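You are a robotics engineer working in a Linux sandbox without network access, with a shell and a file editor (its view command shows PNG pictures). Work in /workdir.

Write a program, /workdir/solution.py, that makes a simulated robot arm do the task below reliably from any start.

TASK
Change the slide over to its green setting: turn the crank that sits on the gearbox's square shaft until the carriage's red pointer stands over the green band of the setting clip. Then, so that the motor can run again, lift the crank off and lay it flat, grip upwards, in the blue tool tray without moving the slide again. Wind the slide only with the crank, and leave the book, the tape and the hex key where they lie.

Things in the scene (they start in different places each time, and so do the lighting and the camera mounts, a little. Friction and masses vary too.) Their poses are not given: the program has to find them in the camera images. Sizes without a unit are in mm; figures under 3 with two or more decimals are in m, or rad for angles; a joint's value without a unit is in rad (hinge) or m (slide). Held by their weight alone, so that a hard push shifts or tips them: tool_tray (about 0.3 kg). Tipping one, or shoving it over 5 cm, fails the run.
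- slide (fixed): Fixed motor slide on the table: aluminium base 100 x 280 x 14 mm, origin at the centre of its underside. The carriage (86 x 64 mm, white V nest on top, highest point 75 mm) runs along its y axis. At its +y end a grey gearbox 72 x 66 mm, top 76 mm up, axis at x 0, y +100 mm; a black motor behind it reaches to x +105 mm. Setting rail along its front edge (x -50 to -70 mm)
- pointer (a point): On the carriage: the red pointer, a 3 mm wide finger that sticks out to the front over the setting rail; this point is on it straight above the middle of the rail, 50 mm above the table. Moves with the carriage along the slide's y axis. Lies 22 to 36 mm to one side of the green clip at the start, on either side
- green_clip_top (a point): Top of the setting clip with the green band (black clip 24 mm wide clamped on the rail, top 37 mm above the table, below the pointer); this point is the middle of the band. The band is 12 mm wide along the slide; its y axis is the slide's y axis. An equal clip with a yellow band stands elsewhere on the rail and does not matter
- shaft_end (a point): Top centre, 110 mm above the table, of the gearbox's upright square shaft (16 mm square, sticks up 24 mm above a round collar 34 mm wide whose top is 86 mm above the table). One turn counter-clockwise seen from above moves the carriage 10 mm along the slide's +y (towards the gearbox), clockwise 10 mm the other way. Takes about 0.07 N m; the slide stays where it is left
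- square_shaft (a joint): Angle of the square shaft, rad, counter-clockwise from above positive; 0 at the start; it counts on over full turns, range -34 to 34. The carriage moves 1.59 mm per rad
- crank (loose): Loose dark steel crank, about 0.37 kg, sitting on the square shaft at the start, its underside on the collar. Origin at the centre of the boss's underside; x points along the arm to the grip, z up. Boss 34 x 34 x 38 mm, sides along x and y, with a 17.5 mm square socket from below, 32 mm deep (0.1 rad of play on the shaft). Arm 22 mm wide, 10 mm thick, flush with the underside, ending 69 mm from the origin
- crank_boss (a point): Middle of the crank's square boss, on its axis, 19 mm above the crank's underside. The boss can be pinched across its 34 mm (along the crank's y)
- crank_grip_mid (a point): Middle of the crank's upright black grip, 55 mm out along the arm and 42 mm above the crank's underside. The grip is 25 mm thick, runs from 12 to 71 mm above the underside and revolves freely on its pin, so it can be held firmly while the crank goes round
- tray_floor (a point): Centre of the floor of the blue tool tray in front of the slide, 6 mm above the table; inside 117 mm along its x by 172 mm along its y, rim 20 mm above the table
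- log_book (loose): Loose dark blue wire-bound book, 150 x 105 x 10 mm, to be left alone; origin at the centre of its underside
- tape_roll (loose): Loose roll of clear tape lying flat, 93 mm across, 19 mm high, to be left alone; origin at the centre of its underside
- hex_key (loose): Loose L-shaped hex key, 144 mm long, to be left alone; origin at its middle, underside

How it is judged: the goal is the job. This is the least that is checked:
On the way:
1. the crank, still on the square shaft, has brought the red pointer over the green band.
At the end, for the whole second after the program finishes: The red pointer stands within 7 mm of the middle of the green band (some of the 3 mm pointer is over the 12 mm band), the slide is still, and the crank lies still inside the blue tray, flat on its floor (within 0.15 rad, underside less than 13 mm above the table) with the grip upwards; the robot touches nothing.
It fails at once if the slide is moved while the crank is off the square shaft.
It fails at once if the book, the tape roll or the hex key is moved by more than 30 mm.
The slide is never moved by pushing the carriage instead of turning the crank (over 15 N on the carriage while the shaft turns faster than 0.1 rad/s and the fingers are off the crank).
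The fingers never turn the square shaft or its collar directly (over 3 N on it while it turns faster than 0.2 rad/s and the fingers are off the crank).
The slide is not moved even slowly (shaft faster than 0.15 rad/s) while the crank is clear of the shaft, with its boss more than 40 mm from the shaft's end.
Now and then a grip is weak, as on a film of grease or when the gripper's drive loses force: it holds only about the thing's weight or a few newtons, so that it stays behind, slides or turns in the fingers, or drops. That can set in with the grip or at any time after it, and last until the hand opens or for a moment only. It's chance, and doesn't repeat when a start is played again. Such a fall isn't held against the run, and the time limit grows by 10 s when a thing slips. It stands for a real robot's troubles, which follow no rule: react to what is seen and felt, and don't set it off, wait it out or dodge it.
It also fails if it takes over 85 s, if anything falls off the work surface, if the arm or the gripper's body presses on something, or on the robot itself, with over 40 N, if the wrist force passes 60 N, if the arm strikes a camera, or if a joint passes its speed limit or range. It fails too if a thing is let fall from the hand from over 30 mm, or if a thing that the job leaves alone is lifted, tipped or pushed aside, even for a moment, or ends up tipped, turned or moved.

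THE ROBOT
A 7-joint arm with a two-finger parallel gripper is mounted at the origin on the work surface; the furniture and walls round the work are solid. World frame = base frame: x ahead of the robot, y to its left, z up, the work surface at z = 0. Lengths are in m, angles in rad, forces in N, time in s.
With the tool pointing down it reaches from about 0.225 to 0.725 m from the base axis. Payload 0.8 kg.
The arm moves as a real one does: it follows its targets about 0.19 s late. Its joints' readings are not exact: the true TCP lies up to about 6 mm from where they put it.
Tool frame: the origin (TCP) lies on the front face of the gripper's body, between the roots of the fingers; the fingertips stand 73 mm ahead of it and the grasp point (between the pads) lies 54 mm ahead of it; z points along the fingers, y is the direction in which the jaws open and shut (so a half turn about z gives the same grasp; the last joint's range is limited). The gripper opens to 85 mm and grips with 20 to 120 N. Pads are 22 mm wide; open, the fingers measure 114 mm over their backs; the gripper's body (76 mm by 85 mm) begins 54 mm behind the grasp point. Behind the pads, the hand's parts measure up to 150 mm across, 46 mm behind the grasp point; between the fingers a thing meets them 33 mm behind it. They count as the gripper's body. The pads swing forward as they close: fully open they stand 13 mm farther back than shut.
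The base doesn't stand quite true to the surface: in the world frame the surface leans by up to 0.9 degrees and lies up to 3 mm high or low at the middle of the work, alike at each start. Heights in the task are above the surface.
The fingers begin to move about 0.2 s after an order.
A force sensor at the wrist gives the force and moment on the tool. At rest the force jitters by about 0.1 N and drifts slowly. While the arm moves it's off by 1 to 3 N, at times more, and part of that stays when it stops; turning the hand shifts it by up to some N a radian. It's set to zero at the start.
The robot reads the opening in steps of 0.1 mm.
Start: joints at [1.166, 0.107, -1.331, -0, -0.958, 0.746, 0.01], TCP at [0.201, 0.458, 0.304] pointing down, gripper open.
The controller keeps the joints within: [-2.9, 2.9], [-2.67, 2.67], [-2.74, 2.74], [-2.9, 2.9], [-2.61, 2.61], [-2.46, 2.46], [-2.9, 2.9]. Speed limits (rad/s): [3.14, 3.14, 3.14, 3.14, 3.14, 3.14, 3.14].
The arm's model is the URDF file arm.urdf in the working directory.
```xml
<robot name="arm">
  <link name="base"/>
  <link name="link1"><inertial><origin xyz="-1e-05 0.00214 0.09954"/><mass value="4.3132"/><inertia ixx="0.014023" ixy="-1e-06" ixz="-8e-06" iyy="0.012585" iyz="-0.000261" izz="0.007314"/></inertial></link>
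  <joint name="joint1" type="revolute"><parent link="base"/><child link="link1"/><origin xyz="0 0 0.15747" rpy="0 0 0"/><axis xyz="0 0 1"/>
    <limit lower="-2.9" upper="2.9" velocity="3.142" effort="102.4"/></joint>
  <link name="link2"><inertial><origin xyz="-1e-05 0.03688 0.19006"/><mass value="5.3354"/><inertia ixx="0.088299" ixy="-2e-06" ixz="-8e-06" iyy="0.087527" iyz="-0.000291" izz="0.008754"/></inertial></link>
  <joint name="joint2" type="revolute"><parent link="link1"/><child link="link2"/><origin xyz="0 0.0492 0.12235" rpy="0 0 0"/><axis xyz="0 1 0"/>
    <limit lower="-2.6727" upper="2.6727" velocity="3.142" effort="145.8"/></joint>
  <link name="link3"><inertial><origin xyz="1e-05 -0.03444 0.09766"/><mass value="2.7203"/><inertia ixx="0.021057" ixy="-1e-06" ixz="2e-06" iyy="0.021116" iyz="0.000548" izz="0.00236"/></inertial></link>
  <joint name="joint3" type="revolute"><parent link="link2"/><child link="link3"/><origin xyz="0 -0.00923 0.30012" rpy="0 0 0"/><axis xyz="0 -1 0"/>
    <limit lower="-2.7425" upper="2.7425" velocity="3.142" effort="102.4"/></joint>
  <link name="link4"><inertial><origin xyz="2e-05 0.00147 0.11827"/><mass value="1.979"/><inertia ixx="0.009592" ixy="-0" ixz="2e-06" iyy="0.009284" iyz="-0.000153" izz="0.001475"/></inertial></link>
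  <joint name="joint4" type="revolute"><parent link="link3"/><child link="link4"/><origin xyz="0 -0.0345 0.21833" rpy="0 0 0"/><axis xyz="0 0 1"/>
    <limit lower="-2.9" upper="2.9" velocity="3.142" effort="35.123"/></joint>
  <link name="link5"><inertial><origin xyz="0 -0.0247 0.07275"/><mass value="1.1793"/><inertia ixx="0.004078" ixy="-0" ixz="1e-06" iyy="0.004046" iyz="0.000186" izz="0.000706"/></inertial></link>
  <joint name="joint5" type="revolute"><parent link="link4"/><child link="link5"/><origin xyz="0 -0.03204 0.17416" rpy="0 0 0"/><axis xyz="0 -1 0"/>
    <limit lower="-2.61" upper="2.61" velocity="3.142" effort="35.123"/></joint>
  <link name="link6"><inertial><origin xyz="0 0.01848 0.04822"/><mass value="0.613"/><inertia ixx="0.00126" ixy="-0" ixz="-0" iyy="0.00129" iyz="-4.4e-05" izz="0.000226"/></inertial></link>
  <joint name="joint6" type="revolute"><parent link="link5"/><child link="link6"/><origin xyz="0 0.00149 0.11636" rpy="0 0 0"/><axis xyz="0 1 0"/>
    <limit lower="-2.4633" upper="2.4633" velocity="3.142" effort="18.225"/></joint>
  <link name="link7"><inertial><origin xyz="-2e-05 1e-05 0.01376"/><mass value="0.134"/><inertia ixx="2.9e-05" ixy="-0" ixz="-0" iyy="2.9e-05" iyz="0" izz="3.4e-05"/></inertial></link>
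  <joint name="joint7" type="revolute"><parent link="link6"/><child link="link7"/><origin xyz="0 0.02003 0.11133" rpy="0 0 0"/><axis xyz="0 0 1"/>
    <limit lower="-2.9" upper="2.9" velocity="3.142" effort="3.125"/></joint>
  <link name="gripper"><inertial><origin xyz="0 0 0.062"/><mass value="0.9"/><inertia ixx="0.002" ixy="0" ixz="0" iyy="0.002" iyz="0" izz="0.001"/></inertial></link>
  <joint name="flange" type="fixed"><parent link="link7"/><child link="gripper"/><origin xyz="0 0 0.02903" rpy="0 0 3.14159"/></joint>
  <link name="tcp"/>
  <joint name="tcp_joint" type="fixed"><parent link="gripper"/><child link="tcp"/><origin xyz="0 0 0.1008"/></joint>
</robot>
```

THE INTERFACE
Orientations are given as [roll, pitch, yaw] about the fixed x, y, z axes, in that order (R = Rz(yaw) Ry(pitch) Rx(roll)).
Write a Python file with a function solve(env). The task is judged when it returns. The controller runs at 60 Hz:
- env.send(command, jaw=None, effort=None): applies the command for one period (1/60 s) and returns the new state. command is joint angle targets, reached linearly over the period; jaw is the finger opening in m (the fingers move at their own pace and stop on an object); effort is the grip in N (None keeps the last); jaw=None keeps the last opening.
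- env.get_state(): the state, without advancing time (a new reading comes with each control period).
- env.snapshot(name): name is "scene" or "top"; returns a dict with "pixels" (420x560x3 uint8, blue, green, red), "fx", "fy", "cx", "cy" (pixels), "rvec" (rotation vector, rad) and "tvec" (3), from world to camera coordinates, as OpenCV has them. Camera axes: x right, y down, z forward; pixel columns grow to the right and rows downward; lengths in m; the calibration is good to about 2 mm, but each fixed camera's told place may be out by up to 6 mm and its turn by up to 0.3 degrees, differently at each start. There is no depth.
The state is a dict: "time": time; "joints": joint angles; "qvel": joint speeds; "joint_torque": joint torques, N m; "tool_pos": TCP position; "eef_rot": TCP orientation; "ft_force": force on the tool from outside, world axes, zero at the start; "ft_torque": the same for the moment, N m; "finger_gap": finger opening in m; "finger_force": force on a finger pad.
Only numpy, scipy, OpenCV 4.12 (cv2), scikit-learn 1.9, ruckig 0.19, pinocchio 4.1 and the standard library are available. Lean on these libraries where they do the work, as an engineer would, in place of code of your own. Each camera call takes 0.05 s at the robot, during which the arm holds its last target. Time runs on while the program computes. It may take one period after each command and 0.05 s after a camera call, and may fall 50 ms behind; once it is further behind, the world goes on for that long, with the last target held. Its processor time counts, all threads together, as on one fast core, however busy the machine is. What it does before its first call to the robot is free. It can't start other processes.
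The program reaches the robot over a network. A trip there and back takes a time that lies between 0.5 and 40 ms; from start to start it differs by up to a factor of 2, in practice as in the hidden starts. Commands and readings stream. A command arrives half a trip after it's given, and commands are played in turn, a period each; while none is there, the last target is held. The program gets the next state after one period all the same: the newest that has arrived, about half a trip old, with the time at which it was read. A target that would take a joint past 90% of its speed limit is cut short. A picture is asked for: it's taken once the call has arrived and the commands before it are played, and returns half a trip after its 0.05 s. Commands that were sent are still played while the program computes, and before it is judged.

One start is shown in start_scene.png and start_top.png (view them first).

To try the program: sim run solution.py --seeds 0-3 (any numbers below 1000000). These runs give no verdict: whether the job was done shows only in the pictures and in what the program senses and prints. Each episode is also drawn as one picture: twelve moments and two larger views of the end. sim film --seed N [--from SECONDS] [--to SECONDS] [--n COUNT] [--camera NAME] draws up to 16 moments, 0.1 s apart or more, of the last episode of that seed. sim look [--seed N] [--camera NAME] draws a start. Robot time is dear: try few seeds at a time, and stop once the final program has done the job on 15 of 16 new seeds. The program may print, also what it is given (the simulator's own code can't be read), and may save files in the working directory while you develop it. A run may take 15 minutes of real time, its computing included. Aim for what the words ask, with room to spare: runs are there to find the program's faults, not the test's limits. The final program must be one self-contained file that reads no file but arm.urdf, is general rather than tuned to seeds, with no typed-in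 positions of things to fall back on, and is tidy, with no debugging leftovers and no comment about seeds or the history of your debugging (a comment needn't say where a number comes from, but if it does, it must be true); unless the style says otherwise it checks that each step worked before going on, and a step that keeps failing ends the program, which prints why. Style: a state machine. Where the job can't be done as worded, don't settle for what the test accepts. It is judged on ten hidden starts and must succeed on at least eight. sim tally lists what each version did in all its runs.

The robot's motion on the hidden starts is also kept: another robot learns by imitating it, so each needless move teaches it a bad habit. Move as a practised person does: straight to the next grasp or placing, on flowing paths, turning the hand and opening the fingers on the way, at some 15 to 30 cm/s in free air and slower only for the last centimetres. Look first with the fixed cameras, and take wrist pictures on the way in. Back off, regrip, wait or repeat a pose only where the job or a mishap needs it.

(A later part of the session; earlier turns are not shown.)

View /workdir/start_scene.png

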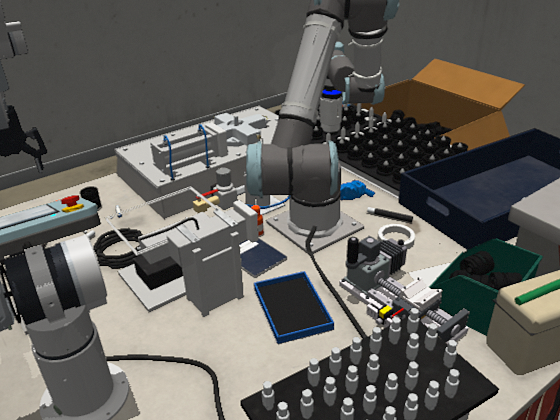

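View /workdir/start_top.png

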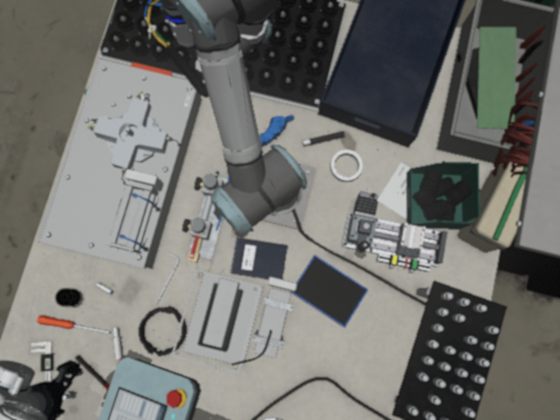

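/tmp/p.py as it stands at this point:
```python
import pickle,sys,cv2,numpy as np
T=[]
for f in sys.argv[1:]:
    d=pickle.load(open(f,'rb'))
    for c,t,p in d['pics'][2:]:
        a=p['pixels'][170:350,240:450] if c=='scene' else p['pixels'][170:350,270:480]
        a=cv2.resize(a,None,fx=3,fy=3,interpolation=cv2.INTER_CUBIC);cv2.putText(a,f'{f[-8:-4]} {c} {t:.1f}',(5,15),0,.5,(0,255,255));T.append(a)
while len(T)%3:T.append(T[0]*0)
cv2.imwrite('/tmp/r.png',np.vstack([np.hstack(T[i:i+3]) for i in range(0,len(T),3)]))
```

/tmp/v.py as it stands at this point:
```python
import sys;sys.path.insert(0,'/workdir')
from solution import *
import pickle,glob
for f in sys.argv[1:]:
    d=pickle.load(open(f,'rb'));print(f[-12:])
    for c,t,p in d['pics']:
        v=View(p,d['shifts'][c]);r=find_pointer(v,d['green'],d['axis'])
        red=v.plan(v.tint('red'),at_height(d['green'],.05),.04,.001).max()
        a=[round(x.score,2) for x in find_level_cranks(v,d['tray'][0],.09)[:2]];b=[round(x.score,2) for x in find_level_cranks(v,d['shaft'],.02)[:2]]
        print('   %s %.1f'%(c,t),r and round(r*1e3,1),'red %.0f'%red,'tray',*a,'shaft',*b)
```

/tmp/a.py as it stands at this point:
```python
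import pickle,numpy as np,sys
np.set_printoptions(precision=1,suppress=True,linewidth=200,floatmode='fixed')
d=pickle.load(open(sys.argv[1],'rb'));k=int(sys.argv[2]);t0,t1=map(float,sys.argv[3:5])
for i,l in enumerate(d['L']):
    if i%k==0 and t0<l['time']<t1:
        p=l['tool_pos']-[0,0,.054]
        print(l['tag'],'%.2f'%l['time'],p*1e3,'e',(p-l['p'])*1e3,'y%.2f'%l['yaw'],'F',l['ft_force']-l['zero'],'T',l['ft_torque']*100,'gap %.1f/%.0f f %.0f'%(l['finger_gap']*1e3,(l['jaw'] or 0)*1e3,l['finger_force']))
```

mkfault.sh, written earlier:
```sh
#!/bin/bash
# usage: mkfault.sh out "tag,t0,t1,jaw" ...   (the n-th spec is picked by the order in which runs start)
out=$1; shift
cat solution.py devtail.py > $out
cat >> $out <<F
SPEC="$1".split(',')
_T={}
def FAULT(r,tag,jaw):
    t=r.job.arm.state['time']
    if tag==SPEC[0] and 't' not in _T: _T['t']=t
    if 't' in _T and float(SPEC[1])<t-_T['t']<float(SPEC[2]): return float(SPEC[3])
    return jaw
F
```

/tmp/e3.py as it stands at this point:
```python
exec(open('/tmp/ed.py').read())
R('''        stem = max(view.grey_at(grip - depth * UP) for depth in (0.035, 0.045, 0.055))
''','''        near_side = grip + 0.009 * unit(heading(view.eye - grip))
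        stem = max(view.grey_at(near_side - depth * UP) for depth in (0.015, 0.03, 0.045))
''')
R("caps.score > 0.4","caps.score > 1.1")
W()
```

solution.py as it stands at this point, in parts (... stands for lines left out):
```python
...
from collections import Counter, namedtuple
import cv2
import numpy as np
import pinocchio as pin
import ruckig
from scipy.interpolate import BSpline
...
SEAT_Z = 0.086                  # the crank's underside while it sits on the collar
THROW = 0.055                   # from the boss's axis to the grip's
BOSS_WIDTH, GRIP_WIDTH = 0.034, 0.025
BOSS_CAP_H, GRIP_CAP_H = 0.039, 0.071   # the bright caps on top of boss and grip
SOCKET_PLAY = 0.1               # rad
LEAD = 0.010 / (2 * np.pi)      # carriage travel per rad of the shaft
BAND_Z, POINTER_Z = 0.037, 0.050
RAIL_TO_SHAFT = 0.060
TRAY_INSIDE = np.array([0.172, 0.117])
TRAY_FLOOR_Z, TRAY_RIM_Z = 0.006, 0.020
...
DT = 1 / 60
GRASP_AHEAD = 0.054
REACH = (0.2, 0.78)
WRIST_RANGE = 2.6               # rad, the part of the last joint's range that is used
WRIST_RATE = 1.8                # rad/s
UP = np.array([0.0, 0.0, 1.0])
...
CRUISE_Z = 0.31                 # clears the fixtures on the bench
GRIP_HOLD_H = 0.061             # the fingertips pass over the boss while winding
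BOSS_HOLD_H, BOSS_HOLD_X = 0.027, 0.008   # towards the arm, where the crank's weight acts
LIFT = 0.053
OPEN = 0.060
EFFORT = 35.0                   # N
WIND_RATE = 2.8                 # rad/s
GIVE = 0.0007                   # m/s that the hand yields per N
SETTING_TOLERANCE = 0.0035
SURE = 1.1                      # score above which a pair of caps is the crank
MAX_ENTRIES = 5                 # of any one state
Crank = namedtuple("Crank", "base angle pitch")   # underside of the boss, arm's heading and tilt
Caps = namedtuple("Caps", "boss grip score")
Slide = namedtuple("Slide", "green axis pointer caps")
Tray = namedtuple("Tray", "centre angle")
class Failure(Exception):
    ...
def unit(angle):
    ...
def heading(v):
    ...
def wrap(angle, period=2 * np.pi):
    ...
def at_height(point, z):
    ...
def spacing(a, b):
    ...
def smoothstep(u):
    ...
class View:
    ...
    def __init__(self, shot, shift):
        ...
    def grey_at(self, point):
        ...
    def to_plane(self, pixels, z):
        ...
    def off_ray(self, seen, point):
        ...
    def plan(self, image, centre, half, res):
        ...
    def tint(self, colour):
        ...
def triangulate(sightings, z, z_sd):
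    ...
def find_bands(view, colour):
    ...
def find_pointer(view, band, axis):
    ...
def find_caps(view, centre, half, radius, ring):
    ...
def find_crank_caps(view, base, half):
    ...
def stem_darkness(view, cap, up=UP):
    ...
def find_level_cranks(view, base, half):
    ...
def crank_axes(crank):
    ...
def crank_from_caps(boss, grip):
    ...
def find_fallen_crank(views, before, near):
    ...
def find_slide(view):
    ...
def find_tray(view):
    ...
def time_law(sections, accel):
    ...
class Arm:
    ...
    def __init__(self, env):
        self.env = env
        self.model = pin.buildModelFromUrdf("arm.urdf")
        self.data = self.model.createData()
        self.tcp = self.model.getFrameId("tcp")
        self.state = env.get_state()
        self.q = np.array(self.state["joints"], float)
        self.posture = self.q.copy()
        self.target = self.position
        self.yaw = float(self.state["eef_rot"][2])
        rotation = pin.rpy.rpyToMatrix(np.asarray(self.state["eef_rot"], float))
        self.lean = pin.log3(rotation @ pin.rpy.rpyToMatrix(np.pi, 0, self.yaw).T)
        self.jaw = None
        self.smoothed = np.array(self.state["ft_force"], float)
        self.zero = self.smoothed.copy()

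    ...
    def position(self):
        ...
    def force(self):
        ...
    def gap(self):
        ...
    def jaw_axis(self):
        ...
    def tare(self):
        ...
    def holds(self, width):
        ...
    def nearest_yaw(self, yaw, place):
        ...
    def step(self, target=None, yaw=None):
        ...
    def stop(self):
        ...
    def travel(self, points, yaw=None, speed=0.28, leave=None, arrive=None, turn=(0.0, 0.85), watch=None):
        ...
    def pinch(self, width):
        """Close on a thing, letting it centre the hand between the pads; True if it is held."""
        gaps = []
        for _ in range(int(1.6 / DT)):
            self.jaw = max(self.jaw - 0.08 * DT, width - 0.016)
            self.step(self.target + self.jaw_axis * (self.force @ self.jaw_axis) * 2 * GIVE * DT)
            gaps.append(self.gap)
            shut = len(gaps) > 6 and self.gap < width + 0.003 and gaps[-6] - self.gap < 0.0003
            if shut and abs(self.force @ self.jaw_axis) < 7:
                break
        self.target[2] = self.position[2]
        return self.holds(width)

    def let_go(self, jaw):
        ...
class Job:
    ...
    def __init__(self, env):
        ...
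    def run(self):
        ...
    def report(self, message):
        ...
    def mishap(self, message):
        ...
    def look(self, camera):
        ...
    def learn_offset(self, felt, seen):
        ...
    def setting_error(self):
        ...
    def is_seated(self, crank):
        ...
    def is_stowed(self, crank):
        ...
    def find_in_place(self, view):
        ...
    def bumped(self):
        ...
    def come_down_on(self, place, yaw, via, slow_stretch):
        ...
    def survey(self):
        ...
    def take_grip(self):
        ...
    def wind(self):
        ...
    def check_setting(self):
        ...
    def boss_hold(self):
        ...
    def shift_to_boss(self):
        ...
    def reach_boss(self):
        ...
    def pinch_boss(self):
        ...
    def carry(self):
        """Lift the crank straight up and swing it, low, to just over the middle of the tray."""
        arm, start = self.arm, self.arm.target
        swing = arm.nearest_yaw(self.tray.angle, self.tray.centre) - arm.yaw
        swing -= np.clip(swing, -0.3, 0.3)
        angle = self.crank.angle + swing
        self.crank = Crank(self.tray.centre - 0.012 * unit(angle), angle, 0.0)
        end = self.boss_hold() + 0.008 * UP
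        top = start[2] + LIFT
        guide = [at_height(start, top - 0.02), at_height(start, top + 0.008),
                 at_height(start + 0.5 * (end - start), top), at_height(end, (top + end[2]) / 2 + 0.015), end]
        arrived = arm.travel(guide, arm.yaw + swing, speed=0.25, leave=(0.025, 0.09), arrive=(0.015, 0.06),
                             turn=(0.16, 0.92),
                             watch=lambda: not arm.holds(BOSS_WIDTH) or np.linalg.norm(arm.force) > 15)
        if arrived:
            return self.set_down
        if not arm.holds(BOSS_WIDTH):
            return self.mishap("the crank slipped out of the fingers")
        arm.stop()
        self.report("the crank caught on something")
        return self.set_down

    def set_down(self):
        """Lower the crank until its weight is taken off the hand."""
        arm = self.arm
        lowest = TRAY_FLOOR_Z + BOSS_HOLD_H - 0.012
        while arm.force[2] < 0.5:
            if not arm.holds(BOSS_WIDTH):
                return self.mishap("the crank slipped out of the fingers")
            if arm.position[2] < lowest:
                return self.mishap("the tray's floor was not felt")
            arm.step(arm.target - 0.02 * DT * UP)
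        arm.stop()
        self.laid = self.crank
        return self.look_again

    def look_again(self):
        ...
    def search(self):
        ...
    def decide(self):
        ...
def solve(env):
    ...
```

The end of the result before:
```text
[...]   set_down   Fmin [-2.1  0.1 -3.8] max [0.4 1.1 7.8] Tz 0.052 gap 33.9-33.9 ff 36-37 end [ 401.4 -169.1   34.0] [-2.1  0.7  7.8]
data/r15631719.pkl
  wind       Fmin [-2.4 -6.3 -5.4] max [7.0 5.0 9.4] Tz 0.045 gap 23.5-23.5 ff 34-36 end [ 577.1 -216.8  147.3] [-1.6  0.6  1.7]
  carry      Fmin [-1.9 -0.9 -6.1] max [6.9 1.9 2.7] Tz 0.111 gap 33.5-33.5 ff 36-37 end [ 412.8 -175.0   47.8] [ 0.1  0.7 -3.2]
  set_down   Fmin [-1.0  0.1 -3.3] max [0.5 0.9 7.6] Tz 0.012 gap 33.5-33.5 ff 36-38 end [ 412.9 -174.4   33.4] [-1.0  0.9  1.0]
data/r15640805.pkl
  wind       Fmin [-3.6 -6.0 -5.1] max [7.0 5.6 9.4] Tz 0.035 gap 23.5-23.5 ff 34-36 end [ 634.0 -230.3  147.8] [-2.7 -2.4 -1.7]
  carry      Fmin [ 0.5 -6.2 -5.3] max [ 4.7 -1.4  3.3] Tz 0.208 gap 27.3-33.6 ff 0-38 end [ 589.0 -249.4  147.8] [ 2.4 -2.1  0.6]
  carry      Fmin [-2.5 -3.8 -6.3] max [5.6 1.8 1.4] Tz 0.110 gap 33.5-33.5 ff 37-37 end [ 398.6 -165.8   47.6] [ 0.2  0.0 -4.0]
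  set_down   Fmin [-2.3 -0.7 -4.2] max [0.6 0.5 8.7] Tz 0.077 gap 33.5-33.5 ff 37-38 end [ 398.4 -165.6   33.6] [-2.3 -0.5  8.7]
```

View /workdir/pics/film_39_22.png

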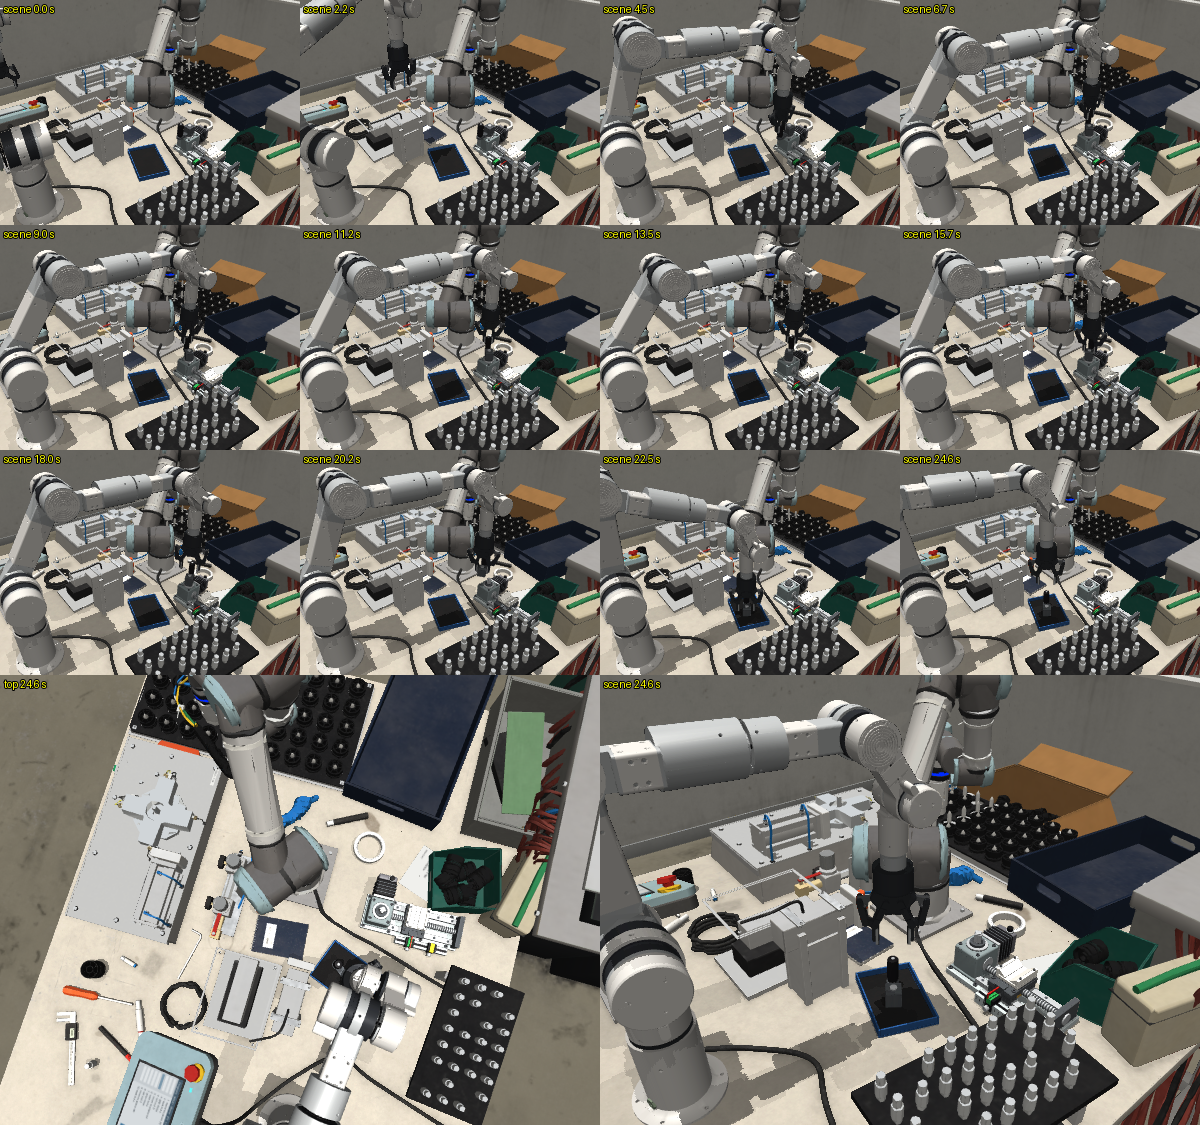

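```bash
cd /workdir; cat > /tmp/e5.py <<'E'
exec(open('/tmp/ed.py').read())
R("        self.target[2] = self.position[2]\n","        self.target = self.position\n")
R('''        arrived = arm.travel(guide, arm.yaw + swing, speed=0.25, leave=(0.025, 0.09), arrive=(0.015, 0.06),
                             turn=(0.16, 0.92),
                             watch=lambda: not arm.holds(BOSS_WIDTH) or np.linalg.norm(arm.force) > 15)
        if arrived:
            return self.set_down
        if not arm.holds(BOSS_WIDTH):
            return self.mishap("the crank slipped out of the fingers")
        arm.stop()
        self.report("the crank caught on something")
        return self.set_down
''','''
        def sliding():
            """The pad force fades as the boss slides out; early in the lift it can still be put back."""
            return np.linalg.norm(arm.target - start) < 0.035 and arm.state["finger_force"] < 0.8 * EFFORT

        def trouble():
            return not arm.holds(BOSS_WIDTH) or sliding() or np.linalg.norm(arm.force) > 15

        if arm.travel(guide, arm.yaw + swing, speed=0.25, leave=(0.025, 0.09), arrive=(0.015, 0.06),
                      turn=(0.16, 0.92), watch=trouble):
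            return self.set_down
        if not arm.holds(BOSS_WIDTH):
            return self.mishap("the crank slipped out of the fingers")
        self.report("the crank slides in the fingers" if sliding() else "the crank caught on something")
        arm.stop()
        return self.set_down
''')
R('''        swing -= np.clip(swing, -0.3, 0.3)
''','''        swing -= np.clip(swing, -0.3, 0.3)   # the tray has room for a crank this far askew
''')
R('"the tray\'s floor was not felt"','"no support was felt under the crank"')
W()
E
python /tmp/e5.py
cat > /tmp/f.py <<'E'
import sys;sys.path.insert(0,'/workdir')
import solution as S,pickle,numpy as np
for f in sys.argv[1:]:
    d=pickle.load(open(f,'rb'));P=d['pics'];V=lambda i:S.View(P[i][2],d['shifts'][P[i][0]])
    for i in range(2,len(P)-1):
        if P[i][0]=='top' and P[i+1][0]=='scene':
            o=[]
            for S.SURE in (0,.6,.8,1,1.1,1.3,1.5):
                c=S.find_fallen_crank((V(i),V(i+1)),(V(0),V(1)),(d['shaft']+d['tray'][0])/2);o.append(c and c.base.round(3).tolist())
            print(f,round(P[i][1],1),o)
E
python /tmp/f.py data/r14974972.pkl data/r15327485.pkl
./mkfault.sh f1.py wind,2.0,2.4,0.04; ./mkfault.sh f2.py carry,0.1,0.5,0.035; ./mkfault.sh f3.py carry,1.35,1.7,0.037;  ./mkfault.sh f4.py carry,0.9,1.15,0.037
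(sim run f1.py --seeds 26; sim run f2.py --seeds 27; sim run f3.py --seeds 28; sim run f4.py --seeds 29)
```

```text
data/r14974972.pkl 17.2 [[0.408, -0.178, 0.008], [0.408, -0.178, 0.008], [0.408, -0.178, 0.008], [0.408, -0.178, 0.008], [0.408, -0.178, 0.008], [0.408, -0.178, 0.008], [0.408, -0.178, 0.008]]
data/r15327485.pkl 16.7 [None, None, None, None, None, None, None]
seed 26: ran (25.57 s, 0.17 s of it while the program computed)
  peaks (forces smoothed over 0.04 s; joint_speed as a share of its limit): {'wrist_N': 11.26, 'joint_speed': 0.43}
  printed:
      0.0 s  the pointer stands -29.7 mm from the green band
      7.0 s  the grip slipped out of the fingers
     18.8 s  wound; the pointer stands -0.2 mm from the band's middle
     24.1 s  done: the crank lies in the tray and the pointer stands -0.2 mm from the band's middle
    survey@0.0 take_grip@0.0 wind@4.7 look_again@7.0 search@8.1 decide@9.8 take_grip@9.8 wind@13.0 check_setting@18.8 shift_to_boss@18.8 pinch_boss@19.7 carry@20.3 set_down@22.4 look_again@23.0 decide@24.1
    offset [ 6.2 -2.   0. ] shaft [ 0.5772 -0.2458  0.0854] crank-tray ([12.0, 11.9, 0.0], -0.29)
    data/r15789070.pkl
seed 26 drawn, picture: /workdir/pics/film_40_26.png
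1 run
seed 27: ran (24.07 s, 0.2 s of it while the program computed)
  peaks (forces smoothed over 0.04 s; joint_speed as a share of its limit): {'wrist_N': 10.39, 'joint_speed': 0.31}
  printed:
      0.0 s  the pointer stands +21.8 mm from the green band
     10.4 s  wound; the pointer stands +0.1 mm from the band's middle
     12.3 s  the crank slides in the fingers
     22.6 s  done: the crank lies in the tray and the pointer stands -0.0 mm from the band's middle
    survey@0.0 take_grip@0.0 wind@4.7 check_setting@10.4 shift_to_boss@10.4 pinch_boss@11.3 carry@12.0 set_down@12.3 look_again@12.5 search@13.6 decide@15.4 reach_boss@15.4 pinch_boss@18.1 carry@18.7 set_down@20.9 look_again@21.5 decide@22.6
    offset [-0.4 -1.3  0. ] shaft [ 0.6012 -0.2481  0.0853] crank-tray ([-1.1, -10.7, 0.0], 0.32)
    data/r15830949.pkl
seed 27 drawn, picture: /workdir/pics/film_41_27.png
1 run
seed 28: ran (18.98 s, 0.47 s of it while the program computed)
  peaks (forces smoothed over 0.04 s; joint_speed as a share of its limit): {'wrist_N': 26.01, 'joint_speed': 0.95}
  printed:
      0.0 s  the pointer stands +24.4 mm from the green band
     10.9 s  wound; the pointer stands +0.0 mm from the band's middle
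     14.5 s  the crank slipped out of the fingers
     16.8 s  no upright crank is seen
     16.8 s  no upright crank is seen
     16.8 s  no upright crank is seen
     16.8 s  no upright crank is seen
     16.8 s  no upright crank is seen
    Stopped search
    survey@0.0 take_grip@0.0 wind@4.6 check_setting@10.9 shift_to_boss@10.9 pinch_boss@11.9 carry@12.5 look_again@14.5 search@15.6 search@16.8 search@16.8 search@16.8 search@16.8 search@16.8
    offset [ 1.  -4.5  0. ] shaft [ 0.609  -0.2142  0.0841] crank-tray None
    data/r15872492.pkl
seed 28 drawn, picture: /workdir/pics/film_42_28.png
1 run
seed 29: ran (20.17 s, 0.52 s of it while the program computed)
  peaks (forces smoothed over 0.04 s; joint_speed as a share of its limit): {'wrist_N': 6.46, 'joint_speed': 0.28}
  printed:
      0.0 s  the pointer stands +32.0 mm from the green band
     12.7 s  wound; the pointer stands -0.0 mm from the band's middle
     15.7 s  the crank slipped out of the fingers
     17.9 s  no upright crank is seen
     17.9 s  no upright crank is seen
     17.9 s  no upright crank is seen
     17.9 s  no upright crank is seen
     17.9 s  no upright crank is seen
    Stopped search
    survey@0.0 take_grip@0.0 wind@4.6 check_setting@12.7 shift_to_boss@12.7 pinch_boss@13.6 carry@14.2 look_again@15.7 search@16.8 search@17.9 search@17.9 search@17.9 search@17.9 search@17.9
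    offset [0.6 0.5 0. ] shaft [ 0.5865 -0.2401  0.0862] crank-tray None
    data/r15914111.pkl
seed 29 drawn, picture: /workdir/pics/film_43_29.png
1 run
```

```bash
cd /workdir; sed -i 's/for c,t,p in d\[.pics.\]\[2:\]:/for c,t,p in d["pics"][3:6]:/' /tmp/p.py; python /tmp/p.py data/r15789070.pkl data/r15830949.pkl data/r15872492.pkl data/r15914111.pkl; python /tmp/v.py data/r15789070.pkl data/r15830949.pkl; python /tmp/a.py data/r15872492.pkl 2 13.8 15; python /tmp/f.py data/r15872492.pkl data/r15914111.pkl data/r15830949.pkl
```

View /tmp/r.png

```text
15789070.pkl
   top 0.1 -29.7 red 50 tray shaft 1.54
   scene 0.1 -29.8 red 238 tray 0.43 shaft 1.63
   scene 8.1 -22.0 red 246 tray 1.06 shaft
   top 9.8 -21.7 red 49 tray shaft 1.55
   scene 9.9 -22.0 red 239 tray shaft 1.38
   scene 10.0 -22.0 red 243 tray shaft 1.39
   scene 18.8 -0.2 red 255 tray shaft 0.64
   scene 24.2 -0.2 red 255 tray 1.93 1.11 shaft
   scene 24.2 -0.2 red 255 tray 1.94 1.93 shaft
15830949.pkl
   top 0.1 21.9 red 56 tray shaft 1.84 1.1
   scene 0.1 23.0 red 254 tray shaft 1.63 1.26
   scene 10.5 1.3 red 255 tray 0.88 0.66 shaft 0.83 0.72
   scene 13.6 1.2 red 249 tray 0.89 shaft 0.78
   top 15.4 0.2 red 47 tray shaft 1.84 0.99
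   scene 15.5 1.2 red 249 tray shaft 1.55 0.79
   scene 15.6 1.2 red 245 tray shaft 1.55 0.79
   scene 22.7 1.2 red 249 tray 1.59 1.22 shaft
   scene 22.7 1.2 red 249 tray 1.59 1.12 shaft
carry 13.83 [ 494.6 -185.4  160.4] e [ 42.8 -11.9  21.9] y0.44 F [-0.1 -1.2 -3.1] T [-1.3  5.6 -0.2] gap 33.5/18 f 36
carry 13.87 [ 487.1 -183.3  157.9] e [ 42.1 -11.7  23.7] y0.47 F [-0.7 -0.9 -2.9] T [-2.5  5.3 -0.2] gap 33.5/18 f 36
carry 13.90 [ 479.6 -181.2  155.2] e [ 41.1 -11.4  26.0] y0.49 F [-0.8 -0.7 -3.6] T [-2.4  4.4 -0.4] gap 33.5/37 f 36
carry 13.93 [ 472.2 -179.2  152.4] e [ 39.7 -11.1  28.7] y0.51 F [ 0.6 -0.7 -3.4] T [-1.7  6.4  0.1] gap 33.5/37 f 36
carry 13.97 [ 465.0 -177.2  149.3] e [ 37.9 -10.6  31.7] y0.53 F [ 0.4 -0.6 -2.7] T [-1.5  7.1 -0.3] gap 33.5/37 f 36
carry 14.00 [ 458.1 -175.3  145.7] e [ 35.7 -10.0  34.9] y0.55 F [-0.3 -0.3 -2.0] T [-1.4  8.3  0.5] gap 33.5/37 f 36
carry 14.03 [ 451.5 -173.5  141.7] e [33.2 -9.3 38.0] y0.57 F [ 0.1 -0.4 -2.5] T [-1.3  9.1  0.1] gap 33.5/37 f 36
carry 14.07 [ 445.3 -171.8  137.0] e [30.4 -8.5 40.7] y0.58 F [-1.1 -0.6 -2.8] T [-0.4  9.1 -0.7] gap 33.5/37 f 36
carry 14.10 [ 439.5 -170.1  131.7] e [27.2 -7.6 42.7] y0.59 F [-1.5 -0.2  0.3] T [ 0.3  8.8 -0.1] gap 35.0/37 f 0
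carry 14.13 [ 434.6 -168.8  126.3] e [24.2 -6.8 44.0] y0.60 F [-0.1 -0.2  0.2] T [-0.2  7.2 -0.2] gap 36.9/37 f 0
carry 14.17 [ 430.3 -167.7  120.7] e [21.3 -6.1 44.3] y0.60 F [0.8 0.2 0.0] T [ 0.3  2.6 -0.7] gap 37.0/37 f 0
carry 14.20 [ 426.0 -166.5  114.4] e [18.0 -5.2 43.2] y0.60 F [ 0.8  0.3 -0.3] T [-2.6  6.0  1.2] gap 37.0/37 f 0
carry 14.23 [ 422.2 -165.4  107.5] e [14.9 -4.2 40.7] y0.60 F [-0.0  0.8 -0.4] T [ 0.6  5.0 -0.4] gap 37.0/37 f 0
carry 14.27 [ 419.0 -164.5  100.6] e [12.1 -3.5 37.3] y0.60 F [0.7 0.6 0.4] T [-2.2  4.6 -0.6] gap 37.0/18 f 0
carry 14.30 [ 416.1 -163.6   94.0] e [ 9.5 -2.7 33.5] y0.60 F [ 8.3 -3.1  3.9] T [ 58.9 136.0   6.7] gap 37.0/18 f 8
carry 14.33 [ 411.2 -161.8   87.7] e [ 4.8 -0.9 29.5] y0.60 F [-3.5  1.4 -1.3] T [ 7.8 29.2  1.6] gap 37.0/18 f 0
carry 14.37 [ 410.9 -161.8   82.4] e [ 4.7 -1.0 26.3] y0.60 F [-1.1  0.9 -2.0] T [4.3 6.1 0.6] gap 37.0/18 f 0
carry 14.40 [ 411.5 -162.5   78.6] e [ 5.5 -1.7 24.4] y0.60 F [ 0.9 -1.1 -0.3] T [-7.9 -4.8  0.2] gap 37.0/18 f 0
carry 14.43 [ 411.5 -162.6   75.4] e [ 5.6 -1.8 23.2] y0.60 F [ 0.0 -0.7  0.2] T [-1.5  0.9 -0.1] gap 37.0/18 f 0
carry 14.47 [ 411.3 -162.5   72.1] e [ 5.5 -1.8 21.9] y0.60 F [ 0.7 -1.0 -0.2] T [-3.9 -1.0 -0.4] gap 33.5/18 f 0
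carry 14.50 [ 410.8 -162.2   68.4] e [ 5.1 -1.6 20.2] y0.60 F [ 0.5 -1.0 -0.3] T [-1.2 -2.0  0.0] gap 28.7/18 f 0
look_again 14.53 [ 409.7 -161.9   64.6] e [ 4.0 -1.2 16.4] y0.60 F [ 0.2 -0.7 -0.9] T [-1.5  0.7  0.1] gap 23.7/49 f 0
look_again 14.57 [ 408.5 -161.6   61.0] e [ 2.8 -0.9 12.8] y0.60 F [-0.4 -0.7 -1.1] T [-0.6  3.3 -0.5] gap 19.0/49 f 0
look_again 14.60 [ 408.9 -161.7   60.5] e [ 3.2 -1.0 12.4] y0.60 F [-3.1  1.7  5.6] T [37.4 46.0 -0.9] gap 18.1/49 f 1
look_again 14.63 [ 410.1 -162.3   60.5] e [ 4.4 -1.6 12.3] y0.60 F [-0.6  0.0 18.9] T [17.9 62.9  2.1] gap 18.1/49 f 9
look_again 14.67 [ 409.5 -161.9   60.2] e [ 3.8 -1.2 11.7] y0.60 F [-3.7  2.1 27.7] T [ 68.3 107.2   0.9] gap 18.1/49 f 14
look_again 14.70 [ 409.2 -161.7   60.2] e [ 3.5 -1.0 10.9] y0.60 F [-4.4  2.2 27.2] T [ 66.4 109.6   1.0] gap 18.1/49 f 14
look_again 14.73 [ 409.9 -162.5   60.1] e [ 4.1 -1.8  9.4] y0.60 F [-3.3 -1.1 26.0] T [ 11.2 110.8   3.8] gap 21.6/49 f 13
look_again 14.77 [ 410.7 -164.1   59.9] e [ 4.9 -3.4  6.9] y0.60 F [-2.2 -3.3 23.4] T [-19.3  88.4   4.2] gap 26.4/49 f 12
look_again 14.80 [ 411.6 -165.6   59.7] e [ 5.8 -4.9  3.5] y0.60 F [-1.4 -5.6 19.7] T [-77.7  55.5   6.0] gap 31.4/49 f 10
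look_again 14.83 [ 412.7 -166.8   59.5] e [ 7.0 -6.1 -0.9] y0.60 F [ 0.8 -7.1 13.4] T [-106.9   20.3    5.9] gap 36.3/49 f 7
look_again 14.87 [ 413.3 -166.8   59.0] e [ 7.6 -6.1 -6.3] y0.60 F [ 3.1 -5.3  9.4] T [-77.7 -31.3   0.7] gap 41.3/49 f 5
look_again 14.90 [ 412.8 -165.5   58.5] e [  7.1  -4.8 -12.8] y0.60 F [ 3.9 -2.8  2.0] T [-34.6 -41.8  -0.4] gap 46.2/49 f 1
look_again 14.93 [ 410.4 -163.1   57.9] e [  4.6  -2.4 -20.1] y0.60 F [ 2.5 -0.3  0.9] T [ -5.3 -34.0  -3.0] gap 48.4/49 f 1
look_again 14.97 [ 406.7 -161.5   58.4] e [  1.0  -0.8 -27.1] y0.60 F [-0.3  0.1 -2.1] T [ 4.2  4.1 -0.2] gap 48.6/49 f 0
data/r15872492.pkl 16.8 [[0.521, -0.305, 0.015], None, None, None, None, None, None]
data/r15872492.pkl 17.0 [[0.521, -0.305, 0.015], None, None, None, None, None, None]
data/r15872492.pkl 17.1 [[0.521, -0.305, 0.015], None, None, None, None, None, None]
data/r15872492.pkl 17.3 [[0.521, -0.305, 0.015], None, None, None, None, None, None]
data/r15872492.pkl 17.5 [[0.521, -0.305, 0.015], None, None, None, None, None, None]
data/r15914111.pkl 17.9 [None, None, None, None, None, None, None]
data/r15914111.pkl 18.1 [None, None, None, None, None, None, None]
data/r15914111.pkl 18.3 [None, None, None, None, None, None, None]
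data/r15914111.pkl 18.5 [None, None, None, None, None, None, None]
data/r15914111.pkl 18.7 [None, None, None, None, None, None, None]
data/r15830949.pkl 15.4 [[0.53, -0.342, 0.01], None, None, None, None, None, None]
```

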